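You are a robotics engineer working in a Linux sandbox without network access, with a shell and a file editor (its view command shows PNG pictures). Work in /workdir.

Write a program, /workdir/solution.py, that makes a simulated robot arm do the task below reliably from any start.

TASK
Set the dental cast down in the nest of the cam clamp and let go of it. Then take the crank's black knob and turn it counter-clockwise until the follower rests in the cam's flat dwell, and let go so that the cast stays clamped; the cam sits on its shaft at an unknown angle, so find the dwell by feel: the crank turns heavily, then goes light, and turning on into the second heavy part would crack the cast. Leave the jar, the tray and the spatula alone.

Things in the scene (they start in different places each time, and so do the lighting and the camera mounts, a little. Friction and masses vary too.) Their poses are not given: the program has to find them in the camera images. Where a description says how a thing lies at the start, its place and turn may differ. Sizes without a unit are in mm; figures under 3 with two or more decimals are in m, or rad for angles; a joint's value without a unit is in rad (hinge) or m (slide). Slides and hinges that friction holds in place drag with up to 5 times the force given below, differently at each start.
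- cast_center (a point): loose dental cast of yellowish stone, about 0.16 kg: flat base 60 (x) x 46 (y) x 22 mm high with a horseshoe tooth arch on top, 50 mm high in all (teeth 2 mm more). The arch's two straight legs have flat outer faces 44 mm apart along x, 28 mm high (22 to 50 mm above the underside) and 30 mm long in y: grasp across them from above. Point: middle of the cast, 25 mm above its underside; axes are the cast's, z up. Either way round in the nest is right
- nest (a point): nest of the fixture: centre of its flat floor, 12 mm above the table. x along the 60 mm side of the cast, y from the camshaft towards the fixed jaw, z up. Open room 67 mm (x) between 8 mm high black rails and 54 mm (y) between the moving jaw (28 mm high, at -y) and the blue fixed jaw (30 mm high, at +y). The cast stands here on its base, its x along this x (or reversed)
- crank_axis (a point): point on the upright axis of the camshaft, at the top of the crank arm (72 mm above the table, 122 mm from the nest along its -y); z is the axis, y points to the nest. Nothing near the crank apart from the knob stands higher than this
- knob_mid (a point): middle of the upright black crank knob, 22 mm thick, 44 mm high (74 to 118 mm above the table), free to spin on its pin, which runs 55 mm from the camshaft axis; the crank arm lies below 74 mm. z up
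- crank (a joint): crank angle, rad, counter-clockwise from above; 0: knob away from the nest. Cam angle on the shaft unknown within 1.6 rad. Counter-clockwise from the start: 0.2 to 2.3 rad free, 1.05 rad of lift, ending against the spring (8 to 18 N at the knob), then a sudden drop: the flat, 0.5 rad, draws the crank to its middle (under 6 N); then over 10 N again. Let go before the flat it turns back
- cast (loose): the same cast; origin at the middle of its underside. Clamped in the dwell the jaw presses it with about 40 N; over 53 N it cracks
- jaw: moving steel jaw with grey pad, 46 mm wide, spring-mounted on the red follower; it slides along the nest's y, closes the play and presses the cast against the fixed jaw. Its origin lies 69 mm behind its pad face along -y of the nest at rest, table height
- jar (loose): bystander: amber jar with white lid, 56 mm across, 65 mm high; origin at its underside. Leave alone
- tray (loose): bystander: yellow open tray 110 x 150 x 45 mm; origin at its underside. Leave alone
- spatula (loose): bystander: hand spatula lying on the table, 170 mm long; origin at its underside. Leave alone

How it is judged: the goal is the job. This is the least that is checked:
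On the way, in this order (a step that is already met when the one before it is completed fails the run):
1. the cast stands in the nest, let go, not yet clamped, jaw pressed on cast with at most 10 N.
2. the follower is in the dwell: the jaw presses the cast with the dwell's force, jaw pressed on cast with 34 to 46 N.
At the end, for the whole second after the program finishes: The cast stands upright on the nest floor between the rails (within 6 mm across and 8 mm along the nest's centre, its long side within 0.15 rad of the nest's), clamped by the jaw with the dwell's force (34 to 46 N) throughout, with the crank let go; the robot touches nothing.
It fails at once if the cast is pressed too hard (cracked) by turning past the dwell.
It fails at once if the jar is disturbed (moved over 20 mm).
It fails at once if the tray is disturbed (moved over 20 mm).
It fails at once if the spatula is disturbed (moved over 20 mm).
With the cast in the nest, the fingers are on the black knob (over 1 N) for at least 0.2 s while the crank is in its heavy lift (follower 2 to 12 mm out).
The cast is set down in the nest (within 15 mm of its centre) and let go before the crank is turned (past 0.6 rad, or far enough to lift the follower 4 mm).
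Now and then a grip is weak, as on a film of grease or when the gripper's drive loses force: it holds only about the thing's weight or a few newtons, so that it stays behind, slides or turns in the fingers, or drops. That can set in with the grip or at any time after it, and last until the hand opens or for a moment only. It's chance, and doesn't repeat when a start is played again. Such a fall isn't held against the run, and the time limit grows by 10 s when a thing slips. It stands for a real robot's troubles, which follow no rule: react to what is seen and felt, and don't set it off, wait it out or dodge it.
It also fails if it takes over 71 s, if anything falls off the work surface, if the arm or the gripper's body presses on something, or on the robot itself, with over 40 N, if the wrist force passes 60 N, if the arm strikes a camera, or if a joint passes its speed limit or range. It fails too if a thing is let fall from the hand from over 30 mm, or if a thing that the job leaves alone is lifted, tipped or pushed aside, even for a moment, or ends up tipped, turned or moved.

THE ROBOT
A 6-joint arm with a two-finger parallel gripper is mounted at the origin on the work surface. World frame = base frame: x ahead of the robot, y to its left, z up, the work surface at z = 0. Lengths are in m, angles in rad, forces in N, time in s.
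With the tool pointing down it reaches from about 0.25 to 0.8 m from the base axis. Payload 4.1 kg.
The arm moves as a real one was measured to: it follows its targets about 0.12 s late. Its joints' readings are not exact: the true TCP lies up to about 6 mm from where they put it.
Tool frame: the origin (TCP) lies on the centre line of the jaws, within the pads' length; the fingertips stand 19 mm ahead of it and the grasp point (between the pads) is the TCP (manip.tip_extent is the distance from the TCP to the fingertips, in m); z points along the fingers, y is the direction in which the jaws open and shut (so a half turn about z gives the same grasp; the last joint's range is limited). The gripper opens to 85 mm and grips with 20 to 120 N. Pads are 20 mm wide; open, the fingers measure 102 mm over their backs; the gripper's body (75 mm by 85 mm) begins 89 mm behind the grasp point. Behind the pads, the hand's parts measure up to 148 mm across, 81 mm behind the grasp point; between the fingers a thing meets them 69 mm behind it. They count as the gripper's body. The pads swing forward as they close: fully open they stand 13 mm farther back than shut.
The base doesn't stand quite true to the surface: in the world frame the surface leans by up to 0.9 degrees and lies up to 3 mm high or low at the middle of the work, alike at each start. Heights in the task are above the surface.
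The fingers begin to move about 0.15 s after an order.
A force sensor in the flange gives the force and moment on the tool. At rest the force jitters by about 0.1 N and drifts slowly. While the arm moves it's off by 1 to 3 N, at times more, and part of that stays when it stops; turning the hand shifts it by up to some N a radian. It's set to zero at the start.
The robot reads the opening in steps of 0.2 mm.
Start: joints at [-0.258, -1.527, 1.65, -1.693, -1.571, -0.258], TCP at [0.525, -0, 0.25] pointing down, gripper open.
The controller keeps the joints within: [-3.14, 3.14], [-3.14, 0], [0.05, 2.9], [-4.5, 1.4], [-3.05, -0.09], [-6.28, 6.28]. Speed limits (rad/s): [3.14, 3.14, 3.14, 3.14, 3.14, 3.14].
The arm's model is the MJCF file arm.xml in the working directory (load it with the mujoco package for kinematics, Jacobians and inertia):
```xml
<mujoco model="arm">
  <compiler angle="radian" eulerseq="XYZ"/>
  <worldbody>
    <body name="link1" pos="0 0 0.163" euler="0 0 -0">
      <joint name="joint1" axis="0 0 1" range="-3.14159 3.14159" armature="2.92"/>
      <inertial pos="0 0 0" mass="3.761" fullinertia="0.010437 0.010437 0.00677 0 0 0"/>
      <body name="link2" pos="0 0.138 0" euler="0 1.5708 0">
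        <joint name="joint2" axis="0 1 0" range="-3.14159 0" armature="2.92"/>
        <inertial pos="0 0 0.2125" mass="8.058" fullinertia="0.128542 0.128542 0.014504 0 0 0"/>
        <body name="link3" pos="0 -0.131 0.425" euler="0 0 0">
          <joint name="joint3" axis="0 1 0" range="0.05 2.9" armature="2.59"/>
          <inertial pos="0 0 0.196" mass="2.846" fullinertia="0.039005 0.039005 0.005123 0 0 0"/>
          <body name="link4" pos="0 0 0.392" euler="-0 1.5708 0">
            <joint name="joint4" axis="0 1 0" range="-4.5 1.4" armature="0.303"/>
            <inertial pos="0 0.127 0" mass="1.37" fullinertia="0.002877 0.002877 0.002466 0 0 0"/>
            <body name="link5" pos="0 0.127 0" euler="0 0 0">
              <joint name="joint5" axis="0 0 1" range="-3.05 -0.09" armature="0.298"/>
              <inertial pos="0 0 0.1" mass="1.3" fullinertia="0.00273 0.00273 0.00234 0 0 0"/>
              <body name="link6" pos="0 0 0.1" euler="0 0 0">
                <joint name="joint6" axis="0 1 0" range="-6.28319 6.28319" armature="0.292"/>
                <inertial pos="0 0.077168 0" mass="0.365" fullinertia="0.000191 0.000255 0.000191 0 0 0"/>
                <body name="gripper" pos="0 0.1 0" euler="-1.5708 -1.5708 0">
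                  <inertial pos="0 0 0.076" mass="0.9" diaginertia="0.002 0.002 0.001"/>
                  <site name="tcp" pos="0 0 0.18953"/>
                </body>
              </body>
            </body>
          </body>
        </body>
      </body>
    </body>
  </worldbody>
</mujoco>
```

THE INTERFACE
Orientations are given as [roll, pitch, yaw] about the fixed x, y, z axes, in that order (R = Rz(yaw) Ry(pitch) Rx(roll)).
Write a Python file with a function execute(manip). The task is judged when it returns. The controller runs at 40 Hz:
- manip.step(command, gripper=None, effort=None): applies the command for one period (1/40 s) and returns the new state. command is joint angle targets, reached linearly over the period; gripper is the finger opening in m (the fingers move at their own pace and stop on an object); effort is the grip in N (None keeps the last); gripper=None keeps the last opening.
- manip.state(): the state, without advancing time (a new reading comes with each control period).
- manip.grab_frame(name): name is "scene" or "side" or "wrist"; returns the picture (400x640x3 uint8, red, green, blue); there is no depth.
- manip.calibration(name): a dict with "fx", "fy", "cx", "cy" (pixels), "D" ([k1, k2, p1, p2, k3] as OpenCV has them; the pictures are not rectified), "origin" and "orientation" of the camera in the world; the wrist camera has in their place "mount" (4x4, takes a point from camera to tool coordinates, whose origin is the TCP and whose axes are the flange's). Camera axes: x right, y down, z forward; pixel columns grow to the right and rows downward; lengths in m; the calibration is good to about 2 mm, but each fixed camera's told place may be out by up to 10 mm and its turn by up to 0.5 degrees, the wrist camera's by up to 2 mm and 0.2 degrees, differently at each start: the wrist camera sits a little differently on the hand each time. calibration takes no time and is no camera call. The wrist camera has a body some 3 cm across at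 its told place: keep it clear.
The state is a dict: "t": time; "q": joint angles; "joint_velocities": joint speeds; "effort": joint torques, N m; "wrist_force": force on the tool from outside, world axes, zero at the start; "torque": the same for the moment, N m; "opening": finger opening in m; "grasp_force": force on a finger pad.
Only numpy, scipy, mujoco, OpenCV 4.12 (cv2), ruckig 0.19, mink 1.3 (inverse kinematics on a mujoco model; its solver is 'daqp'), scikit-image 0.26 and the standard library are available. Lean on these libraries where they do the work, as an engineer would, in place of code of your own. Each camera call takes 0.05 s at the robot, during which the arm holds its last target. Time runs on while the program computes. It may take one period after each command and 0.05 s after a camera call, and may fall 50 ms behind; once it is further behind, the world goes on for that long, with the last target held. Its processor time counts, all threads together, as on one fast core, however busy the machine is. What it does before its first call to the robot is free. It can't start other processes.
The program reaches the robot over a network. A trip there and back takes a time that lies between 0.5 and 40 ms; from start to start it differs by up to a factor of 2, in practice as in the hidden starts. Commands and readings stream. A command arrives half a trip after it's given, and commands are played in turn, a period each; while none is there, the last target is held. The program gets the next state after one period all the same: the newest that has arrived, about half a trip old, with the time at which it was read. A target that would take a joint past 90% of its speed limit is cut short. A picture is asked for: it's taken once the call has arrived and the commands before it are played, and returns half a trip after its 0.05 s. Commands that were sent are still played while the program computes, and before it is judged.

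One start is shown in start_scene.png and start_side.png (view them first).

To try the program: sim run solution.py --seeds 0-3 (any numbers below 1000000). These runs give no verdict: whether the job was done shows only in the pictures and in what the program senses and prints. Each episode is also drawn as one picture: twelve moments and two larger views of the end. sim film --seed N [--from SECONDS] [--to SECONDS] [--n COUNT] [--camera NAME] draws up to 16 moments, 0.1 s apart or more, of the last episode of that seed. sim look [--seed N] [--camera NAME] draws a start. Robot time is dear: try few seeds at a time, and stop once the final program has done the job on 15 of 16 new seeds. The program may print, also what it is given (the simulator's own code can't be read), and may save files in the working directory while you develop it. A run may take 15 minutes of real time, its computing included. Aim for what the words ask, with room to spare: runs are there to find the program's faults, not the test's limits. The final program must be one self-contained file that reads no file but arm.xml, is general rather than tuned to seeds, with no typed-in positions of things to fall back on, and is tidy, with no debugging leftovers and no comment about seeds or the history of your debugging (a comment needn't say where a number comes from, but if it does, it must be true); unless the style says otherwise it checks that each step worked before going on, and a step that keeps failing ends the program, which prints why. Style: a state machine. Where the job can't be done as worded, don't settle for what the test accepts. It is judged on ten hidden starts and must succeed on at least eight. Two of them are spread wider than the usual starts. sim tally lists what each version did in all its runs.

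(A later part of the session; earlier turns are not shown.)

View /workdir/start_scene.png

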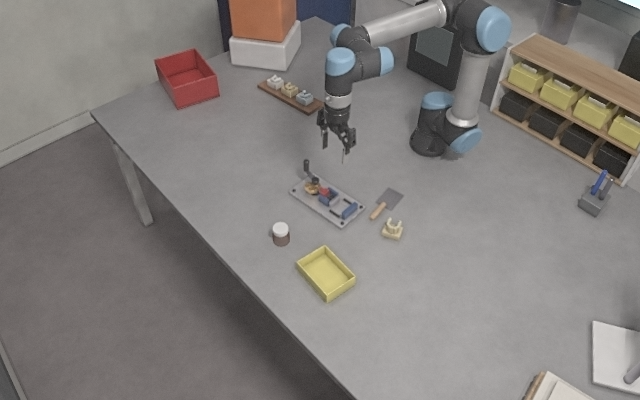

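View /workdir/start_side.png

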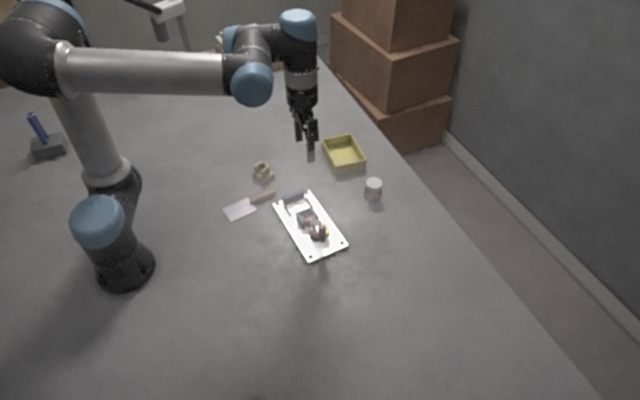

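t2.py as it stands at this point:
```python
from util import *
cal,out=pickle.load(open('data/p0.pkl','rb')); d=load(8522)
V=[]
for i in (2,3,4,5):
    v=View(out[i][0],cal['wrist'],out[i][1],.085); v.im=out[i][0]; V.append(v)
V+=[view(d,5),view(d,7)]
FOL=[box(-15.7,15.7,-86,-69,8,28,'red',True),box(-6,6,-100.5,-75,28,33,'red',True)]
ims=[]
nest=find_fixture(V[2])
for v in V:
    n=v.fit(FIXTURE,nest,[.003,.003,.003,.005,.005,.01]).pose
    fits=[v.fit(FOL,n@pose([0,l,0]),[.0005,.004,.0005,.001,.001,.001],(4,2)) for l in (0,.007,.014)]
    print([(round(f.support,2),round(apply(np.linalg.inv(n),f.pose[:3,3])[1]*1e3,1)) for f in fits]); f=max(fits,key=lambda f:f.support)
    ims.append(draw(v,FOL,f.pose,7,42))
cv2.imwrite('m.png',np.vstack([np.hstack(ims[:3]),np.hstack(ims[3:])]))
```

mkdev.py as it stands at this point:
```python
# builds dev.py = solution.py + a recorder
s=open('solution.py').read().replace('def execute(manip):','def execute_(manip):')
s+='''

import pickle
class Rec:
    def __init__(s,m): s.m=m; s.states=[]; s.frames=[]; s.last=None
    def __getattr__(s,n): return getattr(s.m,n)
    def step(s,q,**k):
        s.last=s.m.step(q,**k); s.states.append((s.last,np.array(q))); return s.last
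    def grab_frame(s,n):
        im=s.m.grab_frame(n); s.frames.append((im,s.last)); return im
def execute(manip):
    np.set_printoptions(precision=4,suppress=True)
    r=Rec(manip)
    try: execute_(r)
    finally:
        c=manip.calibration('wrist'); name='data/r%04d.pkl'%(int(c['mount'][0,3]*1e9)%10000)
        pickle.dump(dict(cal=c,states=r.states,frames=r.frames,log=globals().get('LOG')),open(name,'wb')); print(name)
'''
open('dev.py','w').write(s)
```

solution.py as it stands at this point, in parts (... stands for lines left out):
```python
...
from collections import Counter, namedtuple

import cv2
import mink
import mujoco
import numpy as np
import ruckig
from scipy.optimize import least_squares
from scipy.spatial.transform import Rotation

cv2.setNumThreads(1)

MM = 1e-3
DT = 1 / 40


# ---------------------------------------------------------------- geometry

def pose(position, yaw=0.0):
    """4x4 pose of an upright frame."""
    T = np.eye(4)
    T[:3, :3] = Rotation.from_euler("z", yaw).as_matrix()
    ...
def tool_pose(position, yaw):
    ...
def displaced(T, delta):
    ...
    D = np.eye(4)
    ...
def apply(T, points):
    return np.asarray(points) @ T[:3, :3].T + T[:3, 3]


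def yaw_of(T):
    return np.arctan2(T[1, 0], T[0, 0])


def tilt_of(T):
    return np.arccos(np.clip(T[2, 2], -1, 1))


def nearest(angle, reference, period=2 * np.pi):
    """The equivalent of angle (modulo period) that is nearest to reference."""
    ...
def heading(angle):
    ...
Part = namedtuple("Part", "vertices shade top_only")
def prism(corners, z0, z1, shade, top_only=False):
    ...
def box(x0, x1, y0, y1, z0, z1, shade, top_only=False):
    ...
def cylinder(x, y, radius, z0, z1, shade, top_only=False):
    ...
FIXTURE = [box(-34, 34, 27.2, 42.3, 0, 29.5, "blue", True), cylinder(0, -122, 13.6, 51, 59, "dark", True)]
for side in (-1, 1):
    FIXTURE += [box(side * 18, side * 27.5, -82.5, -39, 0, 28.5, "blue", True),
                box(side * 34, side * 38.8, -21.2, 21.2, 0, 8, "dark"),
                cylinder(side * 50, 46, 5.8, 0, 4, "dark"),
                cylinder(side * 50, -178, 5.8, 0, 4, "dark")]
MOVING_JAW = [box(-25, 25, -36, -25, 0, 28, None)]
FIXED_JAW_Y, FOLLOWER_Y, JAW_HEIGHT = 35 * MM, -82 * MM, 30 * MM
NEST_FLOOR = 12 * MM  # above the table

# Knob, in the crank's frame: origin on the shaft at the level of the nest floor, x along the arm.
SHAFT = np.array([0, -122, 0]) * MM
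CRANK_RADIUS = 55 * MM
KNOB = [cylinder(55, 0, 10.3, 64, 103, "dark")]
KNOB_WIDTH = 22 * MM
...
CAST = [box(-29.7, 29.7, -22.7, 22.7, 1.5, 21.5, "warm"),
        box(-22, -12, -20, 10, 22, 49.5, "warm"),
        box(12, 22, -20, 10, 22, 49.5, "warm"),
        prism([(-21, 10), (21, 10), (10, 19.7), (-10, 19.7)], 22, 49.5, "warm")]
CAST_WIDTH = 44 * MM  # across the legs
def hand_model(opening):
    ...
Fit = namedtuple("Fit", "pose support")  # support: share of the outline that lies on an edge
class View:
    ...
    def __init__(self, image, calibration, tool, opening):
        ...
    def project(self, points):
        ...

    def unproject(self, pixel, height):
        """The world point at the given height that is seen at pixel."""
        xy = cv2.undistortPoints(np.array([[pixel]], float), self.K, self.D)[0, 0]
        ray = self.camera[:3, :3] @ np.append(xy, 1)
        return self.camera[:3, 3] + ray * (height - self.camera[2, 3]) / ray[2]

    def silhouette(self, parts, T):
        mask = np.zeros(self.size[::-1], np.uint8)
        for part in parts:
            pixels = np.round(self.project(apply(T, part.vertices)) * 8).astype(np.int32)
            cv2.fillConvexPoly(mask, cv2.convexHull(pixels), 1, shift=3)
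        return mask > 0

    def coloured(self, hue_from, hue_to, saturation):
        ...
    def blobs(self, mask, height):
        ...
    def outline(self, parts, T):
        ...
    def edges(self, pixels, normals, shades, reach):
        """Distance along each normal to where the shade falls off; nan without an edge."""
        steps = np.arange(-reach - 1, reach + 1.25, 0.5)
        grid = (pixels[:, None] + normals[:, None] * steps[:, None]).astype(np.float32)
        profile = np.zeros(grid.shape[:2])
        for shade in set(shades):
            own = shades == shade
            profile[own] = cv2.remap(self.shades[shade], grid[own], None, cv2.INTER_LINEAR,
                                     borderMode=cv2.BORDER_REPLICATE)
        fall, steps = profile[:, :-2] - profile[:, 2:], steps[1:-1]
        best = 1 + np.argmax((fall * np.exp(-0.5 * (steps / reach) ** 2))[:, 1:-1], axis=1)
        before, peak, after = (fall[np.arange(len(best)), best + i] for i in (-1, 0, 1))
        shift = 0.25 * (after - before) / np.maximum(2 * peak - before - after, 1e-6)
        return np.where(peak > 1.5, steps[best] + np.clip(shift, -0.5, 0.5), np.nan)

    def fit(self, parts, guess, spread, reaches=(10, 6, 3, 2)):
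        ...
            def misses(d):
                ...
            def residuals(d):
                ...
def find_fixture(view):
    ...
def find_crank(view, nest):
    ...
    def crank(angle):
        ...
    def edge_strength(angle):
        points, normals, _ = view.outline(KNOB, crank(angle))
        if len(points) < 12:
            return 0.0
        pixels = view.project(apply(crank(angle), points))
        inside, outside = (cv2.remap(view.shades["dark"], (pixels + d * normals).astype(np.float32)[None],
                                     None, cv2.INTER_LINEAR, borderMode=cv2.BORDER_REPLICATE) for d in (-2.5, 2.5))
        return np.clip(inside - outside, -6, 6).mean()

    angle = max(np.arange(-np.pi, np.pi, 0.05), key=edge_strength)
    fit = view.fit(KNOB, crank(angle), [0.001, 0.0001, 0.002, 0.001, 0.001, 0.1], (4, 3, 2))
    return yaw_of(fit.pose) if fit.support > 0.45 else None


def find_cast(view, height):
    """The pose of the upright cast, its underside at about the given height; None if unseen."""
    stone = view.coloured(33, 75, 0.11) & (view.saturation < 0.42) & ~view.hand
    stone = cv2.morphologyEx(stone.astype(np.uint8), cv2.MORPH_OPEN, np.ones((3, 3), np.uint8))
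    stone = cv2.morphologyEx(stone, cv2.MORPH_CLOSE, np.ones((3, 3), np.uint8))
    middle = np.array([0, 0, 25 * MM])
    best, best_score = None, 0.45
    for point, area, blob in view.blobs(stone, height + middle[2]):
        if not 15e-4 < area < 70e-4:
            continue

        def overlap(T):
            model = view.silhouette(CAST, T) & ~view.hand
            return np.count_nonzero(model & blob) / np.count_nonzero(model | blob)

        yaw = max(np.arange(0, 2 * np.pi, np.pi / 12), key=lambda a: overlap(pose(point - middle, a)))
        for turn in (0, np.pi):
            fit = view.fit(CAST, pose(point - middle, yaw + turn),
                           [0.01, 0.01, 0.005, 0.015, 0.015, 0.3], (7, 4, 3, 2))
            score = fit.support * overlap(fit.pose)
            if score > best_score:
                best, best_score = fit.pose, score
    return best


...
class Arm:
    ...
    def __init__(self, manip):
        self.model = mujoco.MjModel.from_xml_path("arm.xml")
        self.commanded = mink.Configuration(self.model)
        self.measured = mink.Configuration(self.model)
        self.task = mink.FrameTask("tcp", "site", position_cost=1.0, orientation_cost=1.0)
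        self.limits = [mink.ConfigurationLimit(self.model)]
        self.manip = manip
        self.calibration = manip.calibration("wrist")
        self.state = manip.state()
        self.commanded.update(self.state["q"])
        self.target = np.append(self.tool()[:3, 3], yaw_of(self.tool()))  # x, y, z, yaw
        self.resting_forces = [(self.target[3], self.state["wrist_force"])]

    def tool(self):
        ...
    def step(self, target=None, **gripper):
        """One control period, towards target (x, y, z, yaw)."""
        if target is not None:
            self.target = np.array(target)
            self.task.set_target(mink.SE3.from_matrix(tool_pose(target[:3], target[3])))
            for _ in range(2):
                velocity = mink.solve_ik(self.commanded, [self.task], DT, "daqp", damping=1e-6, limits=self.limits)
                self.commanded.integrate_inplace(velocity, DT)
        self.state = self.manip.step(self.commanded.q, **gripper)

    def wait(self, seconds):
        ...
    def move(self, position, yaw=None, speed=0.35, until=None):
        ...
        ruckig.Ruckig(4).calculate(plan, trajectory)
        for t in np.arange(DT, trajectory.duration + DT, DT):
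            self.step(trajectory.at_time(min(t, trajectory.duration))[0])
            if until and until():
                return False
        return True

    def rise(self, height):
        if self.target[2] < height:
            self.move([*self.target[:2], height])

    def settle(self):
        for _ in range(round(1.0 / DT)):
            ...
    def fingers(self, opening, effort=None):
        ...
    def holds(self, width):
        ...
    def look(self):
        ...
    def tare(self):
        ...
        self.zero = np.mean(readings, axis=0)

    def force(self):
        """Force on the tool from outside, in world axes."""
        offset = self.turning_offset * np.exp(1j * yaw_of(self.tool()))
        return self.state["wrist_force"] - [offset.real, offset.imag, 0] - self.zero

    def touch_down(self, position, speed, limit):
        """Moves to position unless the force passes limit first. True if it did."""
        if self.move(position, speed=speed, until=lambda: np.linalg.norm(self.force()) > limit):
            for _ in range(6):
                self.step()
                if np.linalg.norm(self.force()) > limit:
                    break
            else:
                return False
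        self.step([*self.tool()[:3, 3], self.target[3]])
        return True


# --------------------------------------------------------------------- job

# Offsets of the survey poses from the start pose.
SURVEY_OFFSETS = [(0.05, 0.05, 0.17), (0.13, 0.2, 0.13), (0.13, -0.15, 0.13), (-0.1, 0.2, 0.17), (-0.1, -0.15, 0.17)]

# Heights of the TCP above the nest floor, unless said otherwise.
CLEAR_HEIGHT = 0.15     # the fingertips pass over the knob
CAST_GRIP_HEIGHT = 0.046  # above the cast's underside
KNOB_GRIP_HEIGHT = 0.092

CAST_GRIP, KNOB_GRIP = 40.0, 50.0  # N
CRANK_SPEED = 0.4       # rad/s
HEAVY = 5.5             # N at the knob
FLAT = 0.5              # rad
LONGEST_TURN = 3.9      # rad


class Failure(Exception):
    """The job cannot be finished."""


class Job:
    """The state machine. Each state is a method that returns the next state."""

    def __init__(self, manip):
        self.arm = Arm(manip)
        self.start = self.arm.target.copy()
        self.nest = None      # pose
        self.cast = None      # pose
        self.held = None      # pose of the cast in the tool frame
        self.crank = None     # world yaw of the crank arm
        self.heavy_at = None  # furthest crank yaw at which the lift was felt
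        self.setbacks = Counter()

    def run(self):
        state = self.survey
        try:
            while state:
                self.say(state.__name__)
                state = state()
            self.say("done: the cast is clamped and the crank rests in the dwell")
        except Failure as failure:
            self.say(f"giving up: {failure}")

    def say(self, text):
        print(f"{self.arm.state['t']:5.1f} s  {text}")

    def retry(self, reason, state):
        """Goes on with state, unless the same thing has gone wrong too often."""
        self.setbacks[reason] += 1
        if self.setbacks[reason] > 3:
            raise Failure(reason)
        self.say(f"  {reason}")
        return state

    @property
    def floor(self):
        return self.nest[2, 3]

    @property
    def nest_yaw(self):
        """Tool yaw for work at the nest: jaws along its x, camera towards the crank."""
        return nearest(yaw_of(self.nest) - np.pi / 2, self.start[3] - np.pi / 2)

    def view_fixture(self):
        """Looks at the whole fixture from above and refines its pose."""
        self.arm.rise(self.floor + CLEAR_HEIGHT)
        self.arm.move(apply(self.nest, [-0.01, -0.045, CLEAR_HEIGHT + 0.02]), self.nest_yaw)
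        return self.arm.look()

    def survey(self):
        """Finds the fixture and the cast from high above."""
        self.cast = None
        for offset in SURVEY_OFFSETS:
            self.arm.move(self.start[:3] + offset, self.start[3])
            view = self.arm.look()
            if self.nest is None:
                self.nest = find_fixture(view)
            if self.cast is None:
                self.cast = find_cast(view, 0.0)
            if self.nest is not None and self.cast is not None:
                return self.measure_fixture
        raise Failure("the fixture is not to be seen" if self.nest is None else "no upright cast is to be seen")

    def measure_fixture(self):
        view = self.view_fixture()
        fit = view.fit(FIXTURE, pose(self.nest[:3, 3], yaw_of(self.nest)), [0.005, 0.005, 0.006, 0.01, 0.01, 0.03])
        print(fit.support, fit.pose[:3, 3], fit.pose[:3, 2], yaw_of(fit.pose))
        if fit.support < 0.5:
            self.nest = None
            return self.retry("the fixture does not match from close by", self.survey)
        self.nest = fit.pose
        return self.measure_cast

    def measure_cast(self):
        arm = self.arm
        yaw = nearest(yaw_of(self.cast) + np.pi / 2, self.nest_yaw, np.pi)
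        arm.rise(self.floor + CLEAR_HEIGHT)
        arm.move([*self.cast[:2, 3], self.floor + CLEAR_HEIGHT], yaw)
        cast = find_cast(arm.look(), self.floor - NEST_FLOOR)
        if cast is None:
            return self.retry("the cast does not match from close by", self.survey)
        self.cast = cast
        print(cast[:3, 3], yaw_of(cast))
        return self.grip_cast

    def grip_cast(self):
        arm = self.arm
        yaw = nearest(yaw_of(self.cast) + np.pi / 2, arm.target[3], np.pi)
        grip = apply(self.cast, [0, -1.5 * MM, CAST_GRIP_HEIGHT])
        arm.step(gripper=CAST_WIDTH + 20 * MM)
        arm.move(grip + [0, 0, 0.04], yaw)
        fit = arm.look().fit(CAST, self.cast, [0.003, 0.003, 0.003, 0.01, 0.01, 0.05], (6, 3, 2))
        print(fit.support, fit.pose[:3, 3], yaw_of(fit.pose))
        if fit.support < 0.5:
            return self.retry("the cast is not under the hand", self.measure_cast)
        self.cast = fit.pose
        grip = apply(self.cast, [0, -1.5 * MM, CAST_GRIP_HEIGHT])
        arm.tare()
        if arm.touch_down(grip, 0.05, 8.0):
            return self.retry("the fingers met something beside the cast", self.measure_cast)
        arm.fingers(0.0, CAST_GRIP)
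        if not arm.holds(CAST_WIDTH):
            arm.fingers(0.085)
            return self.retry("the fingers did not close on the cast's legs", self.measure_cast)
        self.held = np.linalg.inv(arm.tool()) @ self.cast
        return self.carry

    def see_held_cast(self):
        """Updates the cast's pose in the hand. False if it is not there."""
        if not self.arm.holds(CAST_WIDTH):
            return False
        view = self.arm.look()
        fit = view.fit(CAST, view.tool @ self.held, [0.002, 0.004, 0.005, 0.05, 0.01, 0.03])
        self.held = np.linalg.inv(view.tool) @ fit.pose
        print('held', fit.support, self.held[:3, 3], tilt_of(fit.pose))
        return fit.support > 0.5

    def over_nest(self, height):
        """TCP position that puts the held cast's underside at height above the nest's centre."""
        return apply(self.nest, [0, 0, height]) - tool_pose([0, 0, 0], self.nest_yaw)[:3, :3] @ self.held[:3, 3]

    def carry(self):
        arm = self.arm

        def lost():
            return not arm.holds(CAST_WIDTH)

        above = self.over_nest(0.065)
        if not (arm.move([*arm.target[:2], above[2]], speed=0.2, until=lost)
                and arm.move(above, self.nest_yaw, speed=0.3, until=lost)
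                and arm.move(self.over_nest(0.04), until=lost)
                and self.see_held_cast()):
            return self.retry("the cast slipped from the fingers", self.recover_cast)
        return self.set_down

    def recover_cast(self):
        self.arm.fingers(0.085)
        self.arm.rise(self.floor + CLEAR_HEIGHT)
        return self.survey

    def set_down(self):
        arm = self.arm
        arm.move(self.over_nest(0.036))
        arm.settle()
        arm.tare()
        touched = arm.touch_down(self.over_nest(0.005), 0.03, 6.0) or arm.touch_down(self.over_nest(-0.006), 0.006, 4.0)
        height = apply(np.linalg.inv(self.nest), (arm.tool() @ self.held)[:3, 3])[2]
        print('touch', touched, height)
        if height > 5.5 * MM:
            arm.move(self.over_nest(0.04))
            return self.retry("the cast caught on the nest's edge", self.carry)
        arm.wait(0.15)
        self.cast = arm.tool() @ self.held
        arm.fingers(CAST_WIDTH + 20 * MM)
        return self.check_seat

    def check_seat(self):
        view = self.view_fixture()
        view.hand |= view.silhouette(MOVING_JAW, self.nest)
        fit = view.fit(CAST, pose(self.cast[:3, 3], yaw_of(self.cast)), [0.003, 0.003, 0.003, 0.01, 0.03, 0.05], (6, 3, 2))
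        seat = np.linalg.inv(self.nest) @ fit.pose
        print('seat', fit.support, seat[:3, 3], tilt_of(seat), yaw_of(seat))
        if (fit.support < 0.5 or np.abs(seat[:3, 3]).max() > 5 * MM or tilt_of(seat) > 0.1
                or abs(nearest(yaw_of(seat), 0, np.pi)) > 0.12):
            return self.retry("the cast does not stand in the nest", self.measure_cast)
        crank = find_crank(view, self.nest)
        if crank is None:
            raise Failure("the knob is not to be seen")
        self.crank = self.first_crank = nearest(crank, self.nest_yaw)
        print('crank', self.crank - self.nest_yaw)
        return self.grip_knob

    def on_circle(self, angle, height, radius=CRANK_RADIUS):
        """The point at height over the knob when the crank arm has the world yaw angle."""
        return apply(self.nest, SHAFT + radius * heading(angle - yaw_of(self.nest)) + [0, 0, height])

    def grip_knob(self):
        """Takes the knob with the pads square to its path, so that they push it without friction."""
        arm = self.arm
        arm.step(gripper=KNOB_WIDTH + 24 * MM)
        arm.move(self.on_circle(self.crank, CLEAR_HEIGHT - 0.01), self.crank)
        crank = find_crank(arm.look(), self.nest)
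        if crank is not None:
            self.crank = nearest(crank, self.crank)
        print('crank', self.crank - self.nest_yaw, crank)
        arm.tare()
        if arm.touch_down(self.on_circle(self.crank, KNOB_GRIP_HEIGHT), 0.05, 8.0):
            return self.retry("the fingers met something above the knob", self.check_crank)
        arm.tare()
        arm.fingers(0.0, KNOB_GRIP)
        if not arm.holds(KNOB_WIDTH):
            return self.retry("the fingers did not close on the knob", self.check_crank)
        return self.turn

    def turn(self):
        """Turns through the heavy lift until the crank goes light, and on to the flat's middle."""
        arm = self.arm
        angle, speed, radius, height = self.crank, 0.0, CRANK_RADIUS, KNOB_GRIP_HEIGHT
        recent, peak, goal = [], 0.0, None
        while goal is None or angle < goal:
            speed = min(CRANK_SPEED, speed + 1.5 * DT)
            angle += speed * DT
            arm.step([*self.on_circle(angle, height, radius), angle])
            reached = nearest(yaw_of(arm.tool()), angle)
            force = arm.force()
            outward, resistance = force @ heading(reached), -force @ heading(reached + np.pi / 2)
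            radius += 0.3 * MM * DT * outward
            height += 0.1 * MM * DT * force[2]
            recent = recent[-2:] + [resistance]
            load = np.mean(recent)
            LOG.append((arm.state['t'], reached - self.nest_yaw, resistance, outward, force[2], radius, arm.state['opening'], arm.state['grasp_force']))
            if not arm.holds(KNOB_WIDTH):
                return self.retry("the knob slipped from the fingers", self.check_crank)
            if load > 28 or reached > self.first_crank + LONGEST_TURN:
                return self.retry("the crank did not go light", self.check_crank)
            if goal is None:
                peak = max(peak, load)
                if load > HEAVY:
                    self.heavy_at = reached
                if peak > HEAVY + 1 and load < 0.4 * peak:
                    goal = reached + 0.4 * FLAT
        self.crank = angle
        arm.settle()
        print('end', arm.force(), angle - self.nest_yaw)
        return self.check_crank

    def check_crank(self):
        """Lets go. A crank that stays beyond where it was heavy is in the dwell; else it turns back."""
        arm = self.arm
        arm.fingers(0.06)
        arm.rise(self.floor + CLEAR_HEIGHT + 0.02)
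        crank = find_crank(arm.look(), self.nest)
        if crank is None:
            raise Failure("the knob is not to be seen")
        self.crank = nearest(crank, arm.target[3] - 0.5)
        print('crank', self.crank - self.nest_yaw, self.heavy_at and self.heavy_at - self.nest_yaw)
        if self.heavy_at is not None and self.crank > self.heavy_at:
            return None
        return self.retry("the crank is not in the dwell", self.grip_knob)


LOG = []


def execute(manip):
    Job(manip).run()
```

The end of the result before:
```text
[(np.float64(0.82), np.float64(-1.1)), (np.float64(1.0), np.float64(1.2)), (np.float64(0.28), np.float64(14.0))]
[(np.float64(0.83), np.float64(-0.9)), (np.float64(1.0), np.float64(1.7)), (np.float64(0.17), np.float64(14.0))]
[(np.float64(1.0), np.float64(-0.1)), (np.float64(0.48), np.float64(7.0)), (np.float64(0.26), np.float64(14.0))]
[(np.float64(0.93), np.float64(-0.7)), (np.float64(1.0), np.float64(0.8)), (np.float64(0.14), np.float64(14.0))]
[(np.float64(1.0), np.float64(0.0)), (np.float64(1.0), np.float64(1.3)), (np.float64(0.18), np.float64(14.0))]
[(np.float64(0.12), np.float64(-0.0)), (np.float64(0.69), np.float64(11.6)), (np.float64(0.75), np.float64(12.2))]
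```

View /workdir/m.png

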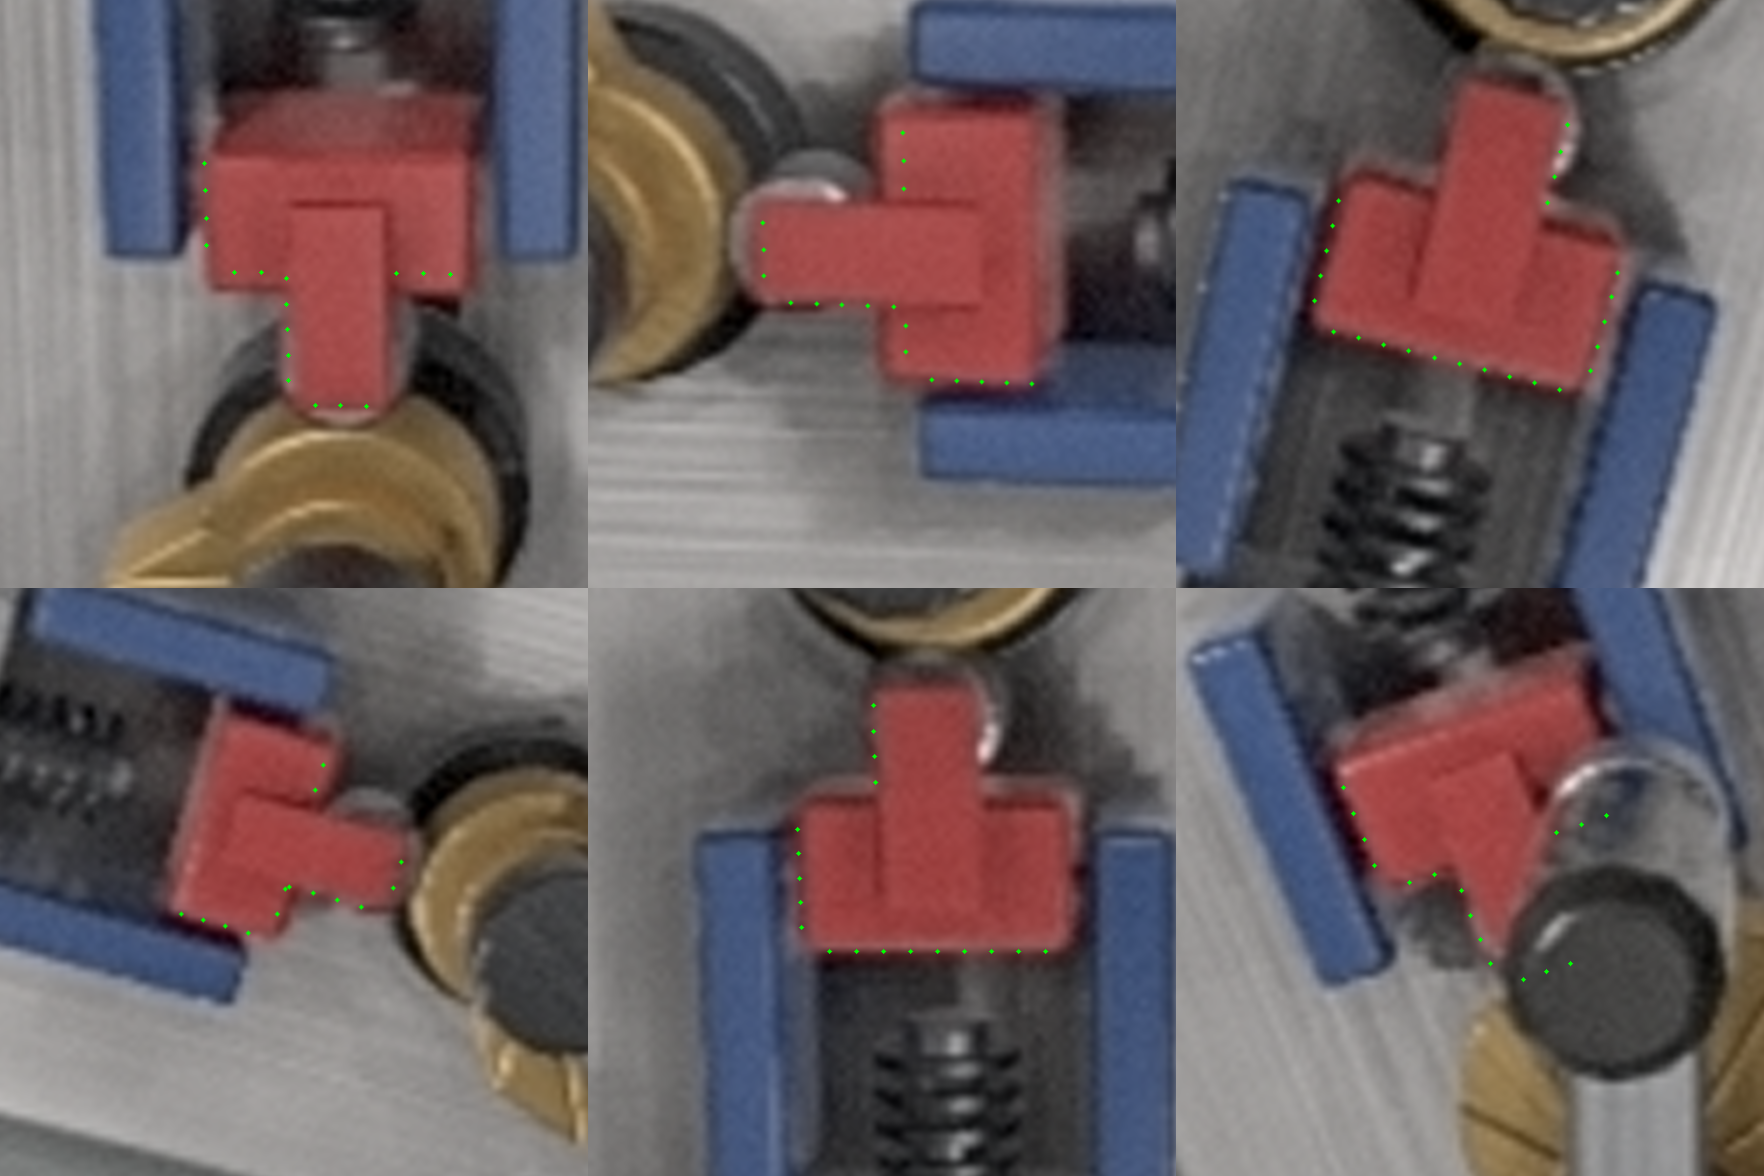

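```bash
cd /workdir; python - <<'E'
s=open('solution.py').read()
def rep(a,b):
    global s
    assert s.count(a)==1,(a,s.count(a)); s=s.replace(a,b)
s=s.replace('view.hand','view.hidden').replace('self.hand','self.hidden')
rep('''    def silhouette(self''','''    def sample(self, shade, pixels):
        """The shade at a two-dimensional array of pixels."""
        return cv2.remap(self.shades[shade], pixels.astype(np.float32), None, cv2.INTER_LINEAR,
                         borderMode=cv2.BORDER_REPLICATE)

    def silhouette(self''')
rep('''(pixels[:, None] + normals[:, None] * steps[:, None]).astype(np.float32)''','pixels[:, None] + normals[:, None] * steps[:, None]')
rep('''            own = shades == shade
            profile[own] = cv2.remap(self.shades[shade], grid[own], None, cv2.INTER_LINEAR,
                                     borderMode=cv2.BORDER_REPLICATE)
''','''            profile[shades == shade] = self.sample(shade, grid[shades == shade])
''')
rep('''(cv2.remap(view.shades["dark"], (pixels + d * normals).astype(np.float32)[None],
                                     None, cv2.INTER_LINEAR, borderMode=cv2.BORDER_REPLICATE) for d in (-2.5, 2.5))''','''view.sample("dark", np.array([pixels - 2.5 * normals, pixels + 2.5 * normals]))''')
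rep('''def find_cast(view''','''def follower_lift(view, nest):
    """How far the follower is out, from where the top of its red block lies along the slide."""
    rest, length, pitch = -77.5, 17.5, 0.25  # mm
    along = np.arange(rest - length, rest + 2 * length, pitch)
    x, y = np.meshgrid([-13, -11, -9, 9, 11, 13], along)
    points = np.dstack([x, y, np.full_like(y, 30)]) * MM
    redness = view.sample("red", view.project(apply(nest, points))).max(axis=1)
    covered = uniform_filter1d(np.maximum(redness, 0) ** 2, round(length / pitch), mode="constant")
    return (along[covered.argmax()] - rest) * MM


def find_cast(view''')
rep('from scipy.optimize','from scipy.ndimage import uniform_filter1d\nfrom scipy.optimize')
open('solution.py','w').write(s)
E
sed -i '/^FOL=/,$d' t2.py; cat >> t2.py <<'E'
nest=find_fixture(V[2])
for v in V:
    n=v.fit(FIXTURE,nest,[.003,.003,.003,.005,.005,.01]).pose; print(follower_lift(v,n),find_crank(v,n))
E
python t2.py
```

```text
0.001 -2.42195252303387
0.00025 -2.428195187889252
-0.00075 -2.4246875127857344
-0.00025 -2.4252777340646015
-0.00075 -2.4318099518070935
0.01325 0.9338518333404128
```

```bash
cd /workdir; python - <<'E'
s=open('solution.py').read()
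def rep(a,b):
    global s
    assert s.count(a)==1,(a,s.count(a)); s=s.replace(a,b)
rep('import uniform_filter1d','import median_filter, uniform_filter1d')
a=s.index('    def touch_down'); b=s.index('# --------------------------------------------------------------------- job')
s=s[:a]+'''    def touch(self, position, speed, limit, until=lambda: False):
        """Moves to position, but stops if the force passes limit (returning True) or until() holds."""
        def pressed():
            return np.linalg.norm(self.force()) > limit

        if self.move(position, speed=speed, until=lambda: pressed() or until()):
            for _ in range(round(LAG / DT) + 1):
                if not pressed():
                    self.step()
        touched = pressed()
        if touched:
            self.step([*self.tool()[:3, 3], self.target[3]])
        return touched


'''+'''# -------------------------------------------------------------------- feel

class Feel:
    """The force that resists the crank, recorded over its angle."""

    SAMPLES = 21  # the heavy part outlasts this many samples; ripples and knocks do not
    STEP = 3.5    # N: the least by which heavy exceeds light

    def __init__(self):
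        self.angles, self.loads = np.empty(0), np.empty(0)

    def add(self, angle, load):
        self.angles, self.loads = np.append(self.angles, angle), np.append(self.loads, load)

    def rewind(self, angle):
        """Forgets what was felt beyond angle."""
        kept = self.angles < angle
        self.angles, self.loads = self.angles[kept], self.loads[kept]

    def levels(self):
        """The light and the heavy force of the latest stretch; None if it had no heavy part."""
        if len(self.loads) < self.SAMPLES:
            return None
        behind = self.angles[-1] - self.angles
        light = np.percentile(self.loads[behind < 1.6], 20)
        heavy = median_filter(self.loads, self.SAMPLES, mode="mirror")[behind < 0.6].max()
        return (light, heavy) if heavy > light + self.STEP else None

    def gone_light(self):
        levels = self.levels()
        return levels is not None and self.loads[-5:].mean() < np.dot(levels, [0.8, 0.2])

    def last_heavy(self):
        """The furthest angle at which the crank was heavy; None if it has not been."""
        levels = self.levels()
        return levels and self.angles[median_filter(self.loads, 5) > np.mean(levels)][-1]


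'''+'''# --------------------------------------------------------------------- job

# Offsets of the survey poses from the start pose.
SURVEY_OFFSETS = [(0.05, 0.05, 0.17), (0.13, 0.2, 0.13), (0.13, -0.1, 0.13), (-0.08, 0.2, 0.17), (-0.08, 0, 0.1)]

CLEAR_HEIGHT = 0.15       # TCP above the nest floor, at which the fingertips pass over the knob
KNOB_GRIP_HEIGHT = 0.092  # TCP above the nest floor
CAST_GRIP_POINT = np.array([0, -1.5, 47]) * MM  # TCP in the cast's frame, about over its centre of mass
CAST_GRIP, KNOB_GRIP = 35.0, 50.0  # N

CRANK_SPEED = 0.4    # rad/s
CRANK_FORCE = 38.0   # N at the knob: more means that the crank is jammed
LONGEST_TURN = 3.7   # rad from the start
INTO_FLAT = 0.23     # rad from the last heavy angle to the flat's middle
DWELL_LIFT = 11 * MM  # in the dwell the follower is further out than this


class Failure(Exception):
    """The job cannot be finished."""


class Job:
    """The state machine. Each state is a method that returns the next state."""

    def __init__(self, manip):
        self.arm = Arm(manip)
        self.start = self.arm.target.copy()
        self.nest = None         # pose
        self.cast = None         # pose where the cast last stood
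        self.held = None         # pose of the cast in the tool frame
        self.crank = None        # world yaw of the crank arm
        self.first_crank = None  # the same before any turning
        self.feel = Feel()
        self.setbacks = Counter()

    def run(self):
        state = self.survey
        try:
            while state:
                self.say(state.__name__)
                state = state()
            self.say("done: the cast is clamped and the crank rests in the dwell")
        except Failure as failure:
            self.say(f"giving up: {failure}")

    # Helpers

    def say(self, text):
        print(f"{self.arm.state['t']:5.1f} s  {text}")

    def retry(self, reason, state):
        """Goes on with state, unless the same thing has gone wrong too often."""
        self.setbacks[reason] += 1
        if self.setbacks[reason] > 3:
            raise Failure(reason)
        self.say(f"  {reason}")
        return state

    @property
    def floor(self):
        return self.nest[2, 3]

    @property
    def nest_yaw(self):
        """Tool yaw for work at the nest: jaws along its x, camera towards the crank."""
        return nearest(yaw_of(self.nest) - np.pi / 2, self.start[3] - np.pi / 2)

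    def in_nest(self, point):
        return apply(np.linalg.inv(self.nest), point)

    def ground(self, point):
        """Height of what lies under point: the fixture's plate or the table."""
        x, y, _ = self.in_nest(point)
        return self.floor if abs(x) < PLATE_X and PLATE_Y[0] < y < PLATE_Y[1] else self.floor - NEST_FLOOR

    def look_from(self, position, yaw):
        self.arm.rise(self.floor + CLEAR_HEIGHT)
        self.arm.move(position, yaw)
        return self.arm.look()

    def look_at_fixture(self):
        return self.look_from(apply(self.nest, [-0.01, -0.04, CLEAR_HEIGHT + 0.03]), self.nest_yaw)

    def cast_lost(self):
        return not self.arm.holds(CAST_WIDTH)

    def over_nest(self, height):
        """TCP position that puts the held cast's underside at height above the nest's centre."""
        return apply(self.nest, [0, 0, height]) - tool_pose([0, 0, 0], self.nest_yaw)[:3, :3] @ self.held[:3, 3]

    def on_circle(self, angle, height, radius=CRANK_RADIUS):
        """The point at height over the knob when the crank arm has the world yaw angle."""
        return apply(self.nest, SHAFT + radius * heading(angle - yaw_of(self.nest)) + [0, 0, height])

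    # States: finding things

    def survey(self):
        """Finds the fixture and the cast from high above."""
        self.cast = None
        for offset in SURVEY_OFFSETS:
            self.arm.move(self.start[:3] + offset, self.start[3])
            view = self.arm.look()
            if self.nest is None:
                self.nest = find_fixture(view)
            if self.cast is None:
                self.cast = find_cast(view, 0.0)
            if self.nest is not None and self.cast is not None:
                return self.measure_fixture
        raise Failure("the fixture is not to be seen" if self.nest is None else "no upright cast is to be seen")

    def measure_fixture(self):
        fit = self.look_at_fixture().fit(FIXTURE, upright(self.nest), [0.005, 0.005, 0.006, 0.01, 0.01, 0.03])
        print('#', fit.support, fit.pose[:3, 3], fit.pose[:3, 2], yaw_of(fit.pose))
        if fit.support < 0.5:
            self.nest = None
            return self.retry("the fixture does not match from close by", self.survey)
        self.nest = fit.pose
        return self.measure_cast

    def measure_cast(self):
        yaw = nearest(yaw_of(self.cast) + np.pi / 2, self.nest_yaw, np.pi)
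        view = self.look_from([*self.cast[:2, 3], self.floor + CLEAR_HEIGHT], yaw)
        cast = find_cast(view, self.ground(self.cast[:3, 3]))
        if cast is None:
            return self.retry("the cast does not match from close by", self.survey)
        self.cast = cast
        print('#', cast[:3, 3], yaw_of(cast))
        return self.grip_cast

    # States: the cast

    def grip_cast(self):
        arm = self.arm
        arm.step(gripper=CAST_WIDTH + 18 * MM)
        arm.move(apply(self.cast, CAST_GRIP_POINT) + [0, 0, 0.04],
                 nearest(yaw_of(self.cast) + np.pi / 2, self.nest_yaw, np.pi))
        fit = arm.look().fit(CAST, self.cast, [0.004, 0.004, 0.006, 0.01, 0.01, 0.05])
        print('#', fit.support, fit.pose[:3, 3], yaw_of(fit.pose))
        if fit.support < 0.5:
            return self.retry("the cast is not under the hand", self.measure_cast)
        self.cast = fit.pose
        arm.tare()
        if arm.touch(apply(self.cast, CAST_GRIP_POINT), 0.03, 7.0):
            return self.retry("the fingers met something beside the cast", self.measure_cast)
        arm.fingers(0.0, CAST_GRIP)
        if self.cast_lost():
            arm.fingers(CAST_WIDTH + 18 * MM)
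            return self.retry("the fingers did not close on the cast's legs", self.measure_cast)
        self.held = np.linalg.inv(arm.tool()) @ self.cast
        return self.carry

    def carry(self):
        """Takes the cast over the nest, clear of the bystanders, and of the knob if that is in the way."""
        arm = self.arm
        path = np.linspace(self.in_nest(self.cast[:3, 3]), [0, 0, 0], 30)
        passes_crank = np.linalg.norm((path - SHAFT)[:, :2], axis=1).min() < 0.11
        above = self.over_nest(0.125 if passes_crank else 0.065)
        if not (arm.move([*arm.target[:2], above[2]], speed=0.2, until=self.cast_lost)
                and arm.move(above, self.nest_yaw, speed=0.3, until=self.cast_lost)
                and arm.move(self.over_nest(0.05), until=self.cast_lost)):
            return self.retry("the cast slipped from the fingers", self.recover_cast)
        return self.align

    def align(self):
        """Measures how the cast sits in the fingers and centres it over the nest."""
        arm = self.arm
        view = arm.look()
        fits = [view.fit(CAST, pose([0, 0, -sag]) @ view.tool @ self.held, [0.002, 0.004, 0.005, 0.08, 0.01, 0.03])
                for sag in (0, 8 * MM, 16 * MM)]
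        fit = max(fits, key=lambda fit: fit.support)
        print('# held', [f.support for f in fits], apply(np.linalg.inv(view.tool), fit.pose[:3, 3]), tilt_of(fit.pose))
        arm.step()
        if self.cast_lost():
            return self.retry("the cast slipped from the fingers", self.recover_cast)
        if fit.support < 0.55 or tilt_of(fit.pose) > 0.2:
            return self.retry("the cast sits askew in the fingers", self.put_back)
        self.held = np.linalg.inv(view.tool) @ fit.pose
        arm.move(self.over_nest(JAW_HEIGHT + 6 * MM))
        return self.set_down

    def set_down(self):
        arm = self.arm
        arm.settle()
        arm.tare()
        touched = (arm.touch(self.over_nest(4 * MM), 0.02, 6.0, self.cast_lost)
                   or arm.touch(self.over_nest(-6 * MM), 0.006, 4.5, self.cast_lost))
        if self.cast_lost():
            return self.retry("the cast slipped from the fingers", self.recover_cast)
        cast = arm.tool() @ self.held
        print('# touch', touched, self.in_nest(cast[:3, 3]))
        if self.in_nest(cast[:3, 3])[2] > 5 * MM:
            arm.move(self.over_nest(0.05))
            return self.retry("the cast met something above the nest floor", self.align)
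        arm.wait(LAG)
        self.cast = pose([*cast[:2, 3], self.floor], yaw_of(cast))
        arm.fingers(CAST_WIDTH + 18 * MM)
        return self.check_seat

    def put_back(self):
        """Stands the cast where it was taken from, for a fresh grip."""
        arm = self.arm
        grip = apply(self.cast, CAST_GRIP_POINT)
        arm.rise(self.floor + CLEAR_HEIGHT - 0.02)
        arm.move([*grip[:2], arm.target[2]], nearest(yaw_of(self.cast) + np.pi / 2, self.nest_yaw, np.pi))
        arm.move(grip + [0, 0, 0.03])
        arm.settle()
        arm.tare()
        arm.touch(grip, 0.015, 5.0)
        arm.fingers(0.085)
        return self.measure_cast

    def recover_cast(self):
        """Sets out to look for the cast below the place where it was lost."""
        self.cast = self.arm.tool() @ self.held
        self.arm.step(gripper=0.085)
        self.arm.halt()
        return self.measure_cast

    def check_seat(self):
        view = self.look_at_fixture()
        view.hidden |= view.silhouette(MOVING_JAW, self.nest)
        fit = view.fit(CAST, self.cast, [0.003, 0.003, 0.003, 0.01, 0.03, 0.05], (6, 3, 2))
        seat = np.linalg.inv(self.nest) @ fit.pose
        print('# seat', fit.support, seat[:3, 3], tilt_of(seat), yaw_of(seat), follower_lift(view, self.nest))
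        if (fit.support < 0.5 or np.abs(seat[:3, 3]).max() > 5 * MM or tilt_of(seat) > 0.1
                or abs(nearest(yaw_of(seat), 0, np.pi)) > 0.12):
            return self.retry("the cast does not stand in the nest", self.measure_cast)
        crank = find_crank(view, self.nest)
        if crank is None:
            return self.retry("the knob is not to be seen", self.check_seat)
        self.crank = self.first_crank = nearest(crank, self.nest_yaw)
        print('# crank', self.crank - self.nest_yaw)
        return self.grip_knob

    # States: the crank

    def grip_knob(self):
        """Takes the knob with the pads square to its path, so that they push it without friction."""
        arm = self.arm
        arm.step(gripper=KNOB_WIDTH + 22 * MM)
        arm.move(self.on_circle(self.crank, CLEAR_HEIGHT - 0.015), self.crank)
        crank = find_crank(arm.look(), self.nest)
        if crank is not None and abs(nearest(crank, self.crank) - self.crank) < 0.15:
            self.crank = nearest(crank, self.crank)
        print('# crank', self.crank - self.nest_yaw, crank)
        arm.tare()
        if arm.touch(self.on_circle(self.crank, KNOB_GRIP_HEIGHT), 0.035, 7.0):
            return self.retry("the fingers met something above the knob", self.check_crank)
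        arm.tare()
        arm.fingers(0.0, KNOB_GRIP)
        if not arm.holds(KNOB_WIDTH):
            return self.retry("the fingers did not close on the knob", self.check_crank)
        return self.turn

    def turn(self):
        """Turns through the heavy lift until the crank goes light, and on to the flat's middle."""
        arm = self.arm
        angle, speed, goal = self.crank, 0.0, np.inf
        give = np.zeros(2)  # outwards and upwards: the hand yields to forces across the knob's path
        while angle < goal:
            speed = min(CRANK_SPEED, speed + 1.5 * DT)
            angle = min(goal, angle + speed * DT)
            arm.step([*self.on_circle(angle, KNOB_GRIP_HEIGHT + give[1], CRANK_RADIUS + give[0]), angle])
            reached = nearest(yaw_of(arm.tool()), angle)
            force = arm.force()
            load = -force @ heading(reached + np.pi / 2)
            give += np.array([0.3 * force @ heading(reached), 0.1 * force[2]]) * MM * DT
            give = np.clip(give, -3 * MM, 3 * MM)
            LOG.append((arm.state['t'], reached - self.nest_yaw, load, force @ heading(reached), force[2], CRANK_RADIUS + give[0], arm.state['opening'], arm.state['grasp_force']))
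            if not arm.holds(KNOB_WIDTH):
                return self.retry("the knob slipped from the fingers", self.check_crank)
            if load > CRANK_FORCE:
                return self.retry("the crank is jammed", self.check_crank)
            if reached > self.first_crank + LONGEST_TURN:
                self.say("  the crank did not go light")
                return self.check_crank
            if reached > self.crank + 0.04:  # by now the grip has taken up the load
                self.feel.add(reached, load)
                if goal == np.inf and self.feel.gone_light():
                    goal = self.feel.last_heavy() + INTO_FLAT
                    print('# light', reached - self.nest_yaw, goal - self.nest_yaw, self.feel.levels())
        arm.settle()
        return self.check_crank

    def check_crank(self):
        """Lets go. In the dwell the follower stays out and the crank stays beyond the heavy part."""
        arm = self.arm
        arm.fingers(0.06)
        arm.step(gripper=0.085)
        view = self.look_from(apply(self.nest, [0, -0.07, CLEAR_HEIGHT + 0.02]), arm.target[3])
        nest = view.fit(FIXTURE, self.nest, [0.003, 0.003, 0.003, 0.003, 0.003, 0.005], (6, 3, 2)).pose
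        lift, crank, last_yaw = follower_lift(view, nest), find_crank(view, nest), arm.target[3]
        if crank is None:
            crank = find_crank(self.look_at_fixture(), self.nest)
        if crank is None:
            raise Failure("the knob is not to be seen")
        self.crank = nearest(crank, last_yaw)
        heavy = self.feel.last_heavy()
        print('# crank', self.crank - self.nest_yaw, heavy and heavy - self.nest_yaw, 'lift', lift)
        if lift > DWELL_LIFT and heavy is not None and self.crank > heavy + 0.08:
            return None
        self.feel.rewind(self.crank if lift > DWELL_LIFT else -np.inf)
        return self.retry("the crank is not in the dwell", self.grip_knob)


LOG = []


def execute(manip):
    Job(manip).run()
'''
rep('DT = 1 / 40\n','DT = 1 / 40\nLAG = 0.15  # s by which the arm, as the program sees it, trails its targets\n')
rep('NEST_FLOOR = 12','PLATE_X, PLATE_Y = 64 * MM, (-192 * MM, 55 * MM)\nNEST_FLOOR = 12')
rep('def tilt_of','def upright(T):\n    return pose(T[:3, 3], yaw_of(T))\n\n\ndef tilt_of')
# online ruckig with retained velocity, so an interrupted move can be braked
rep('''        if target is not None:
            self.target = np.array(target)
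''','''        self.velocity = np.zeros(4) if target is None else (target - self.target) / DT
        if target is not None:
            self.target = np.array(target)
''')
rep("        self.resting_forces = [","        self.velocity = np.zeros(4)\n        self.resting_forces = [")
rep('''    def rise(self''','''    def halt(self):
        """Brakes after a move that ended early."""
        velocity = self.velocity
        for share in np.linspace(1, 0, 7)[1:]:
            self.step(self.target + share * velocity * DT)

    def rise(self''')
rep('''        self.arm.step(gripper=0.085)
        self.arm.halt()
''','''        self.arm.halt()
        self.arm.step(gripper=CAST_WIDTH + 18 * MM)
''')
open('solution.py','w').write(s)
E
python mkdev.py; sim run dev.py --seeds 1-4 | grep -v -E ' s  [a-z_]+$'
```

```text
seed 1: ran (32.19 s, 1.32 s of it while the program computed)
  peaks (forces smoothed over 0.04 s; joint_speed as a share of its limit): {'wrist_N': 25.44, 'joint_speed': 0.52}
  printed:
    # 0.8901098901098901 [0.6416 0.0068 0.0065] [-0.0013 -0.0041  1.    ] 0.2809045143230451
    # [ 0.5074  0.1506 -0.0048] -2.3500471381854466
    # 0.9888888888888889 [ 0.5074  0.1502 -0.0048] -2.35180191863951
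    # held [np.float64(0.9857142857142858), np.float64(0.9436619718309859), np.float64(0.9154929577464789)] [ 0.0009 -0.0009  0.0486] 0.002156617547880514
    # touch True [-0.     -0.     -0.0024]
    # seat 1.0 [-0.0003 -0.0005  0.0004] 0.010487216265148926 -3.1368300491538665 -0.0005
    # crank -0.22379339186846603
    # crank -0.22379339186846603 None
    # light 2.417259304325254 2.6066502434338545 (np.float64(6.828917497894416), np.float64(22.22988615341671))
    # crank 2.5592970938159856 2.3766502434338546 lift 0.01325
     30.8 s  done: the cast is clamped and the crank rests in the dwell
    data/r8613.pkl
seed 2: ran (48.78 s, 1.41 s of it while the program computed)
  peaks (forces smoothed over 0.04 s; joint_speed as a share of its limit): {'wrist_N': 11.17, 'joint_speed': 0.61}
  printed:
    # 0.9948979591836735 [ 0.4499 -0.1468  0.0049] [ 0.002  -0.0044  1.    ] -0.23526511833033073
    # [ 0.5227  0.2874 -0.0049] -2.994141308911766
    # 0.989010989010989 [ 0.5226  0.2865 -0.0037] -3.008707811903162
    # held [np.float64(0.9295774647887324), np.float64(0.9428571428571428), np.float64(0.9285714285714286)] [0.0006 0.0009 0.05  ] 0.005925138710778171
    # touch True [-0.     -0.     -0.0032]
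    # seat 0.9795918367346939 [-0.0006 -0.0007 -0.0002] 0.008162621122202562 -3.140955469328603 -0.0005
    # crank -3.1140475246377246
    # crank -3.1140475246377246 -2.1935257403087176
     24.2 s    the fingers did not close on the knob
    # crank -0.4231303395171866 None lift 0.001
     26.2 s    the crank is not in the dwell
    # crank -0.43511642970127373 -2.241177874826501
     33.7 s    the crank did not go light
    # crank 0.6304145126325604 None lift -0.00075
     36.0 s    the crank is not in the dwell
    # crank 0.6117933683779175 -1.1942680767473097
     39.4 s    the crank did not go light
    # crank 0.6265320950903221 None lift -0.001
     41.6 s    the crank is not in the dwell
    # crank 0.6045436522310885 -1.2015177928941387
     45.0 s    the crank did not go light
    # crank 0.6213959024487237 None lift -0.00075
     47.3 s  giving up: the crank is not in the dwell
    data/r8657.pkl
seed 3: ran (31.84 s, 1.26 s of it while the program computed)
  peaks (forces smoothed over 0.04 s; joint_speed as a share of its limit): {'wrist_N': 22.87, 'joint_speed': 0.64}
  printed:
    # 0.9432989690721649 [ 0.4424 -0.051   0.0074] [ 0.0027 -0.0048  1.    ] 0.060748938780118306
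    # [ 0.3567  0.2538 -0.0028] -1.0463123487204335
    # 0.963855421686747 [ 0.3555  0.2532 -0.0016] -1.0525547947442542
    # held [np.float64(0.9838709677419355), np.float64(0.9193548387096774), np.float64(0.7049180327868853)] [-0.0021  0.0012  0.0473] 0.023196929672225034
    # touch True [ 0.0001 -0.0001  0.0001]
    # seat 0.9545454545454546 [ 0.0007 -0.001   0.0017] 0.0073949670558660216 -0.0025959299809117952 -0.0005
    # crank -0.5974299012515578
    # crank -0.5974299012515578 None
    # light 1.3034350757088493 1.5022203271223151 (np.float64(6.494182878049337), np.float64(20.82618543295471))
    # crank 1.4483534060657943 1.2722203271223151 lift 0.01225
     30.4 s  done: the cast is clamped and the crank rests in the dwell
    data/r8830.pkl
seed 4: ran (29.74 s, 1.0 s of it while the program computed)
  peaks (forces smoothed over 0.04 s; joint_speed as a share of its limit): {'wrist_N': 21.58, 'joint_speed': 0.5}
  printed:
    # 0.9484536082474226 [ 0.5264 -0.0456  0.0045] [-0.0005 -0.0053  1.    ] -0.23831166869471612
    # [ 0.5298  0.3081 -0.0042] -1.2117538389830291
    # 0.9411764705882353 [ 0.5293  0.3078 -0.0036] -1.2163751412394437
    # held [np.float64(1.0), np.float64(0.967741935483871), np.float64(0.6101694915254238)] [-0.0022  0.0015  0.0479] 0.027206085267040436
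    # touch True [ 0.0001 -0.      0.0003]
    # seat 1.0 [ 0.0003 -0.0006  0.0015] 0.011140326979313765 0.0025464572282798566 -0.001
    # crank -0.24052503285346538
    # crank -0.2664410037836802 -2.075548999273293
    # light 1.347711681548394 1.5366593069323646 (np.float64(5.986613782050433), np.float64(18.631004295025807))
    # crank 1.499832683670299 1.3066593069323647 lift 0.012
     28.3 s  done: the cast is clamped and the crank rests in the dwell
    data/r8495.pkl
seed 1 drawn, picture: /workdir/pics/film_8_1.png
seed 2 drawn, picture: /workdir/pics/film_8_2.png
seed 3 drawn, picture: /workdir/pics/film_8_3.png
seed 4 drawn, picture: /workdir/pics/film_8_4.png
4 run
```

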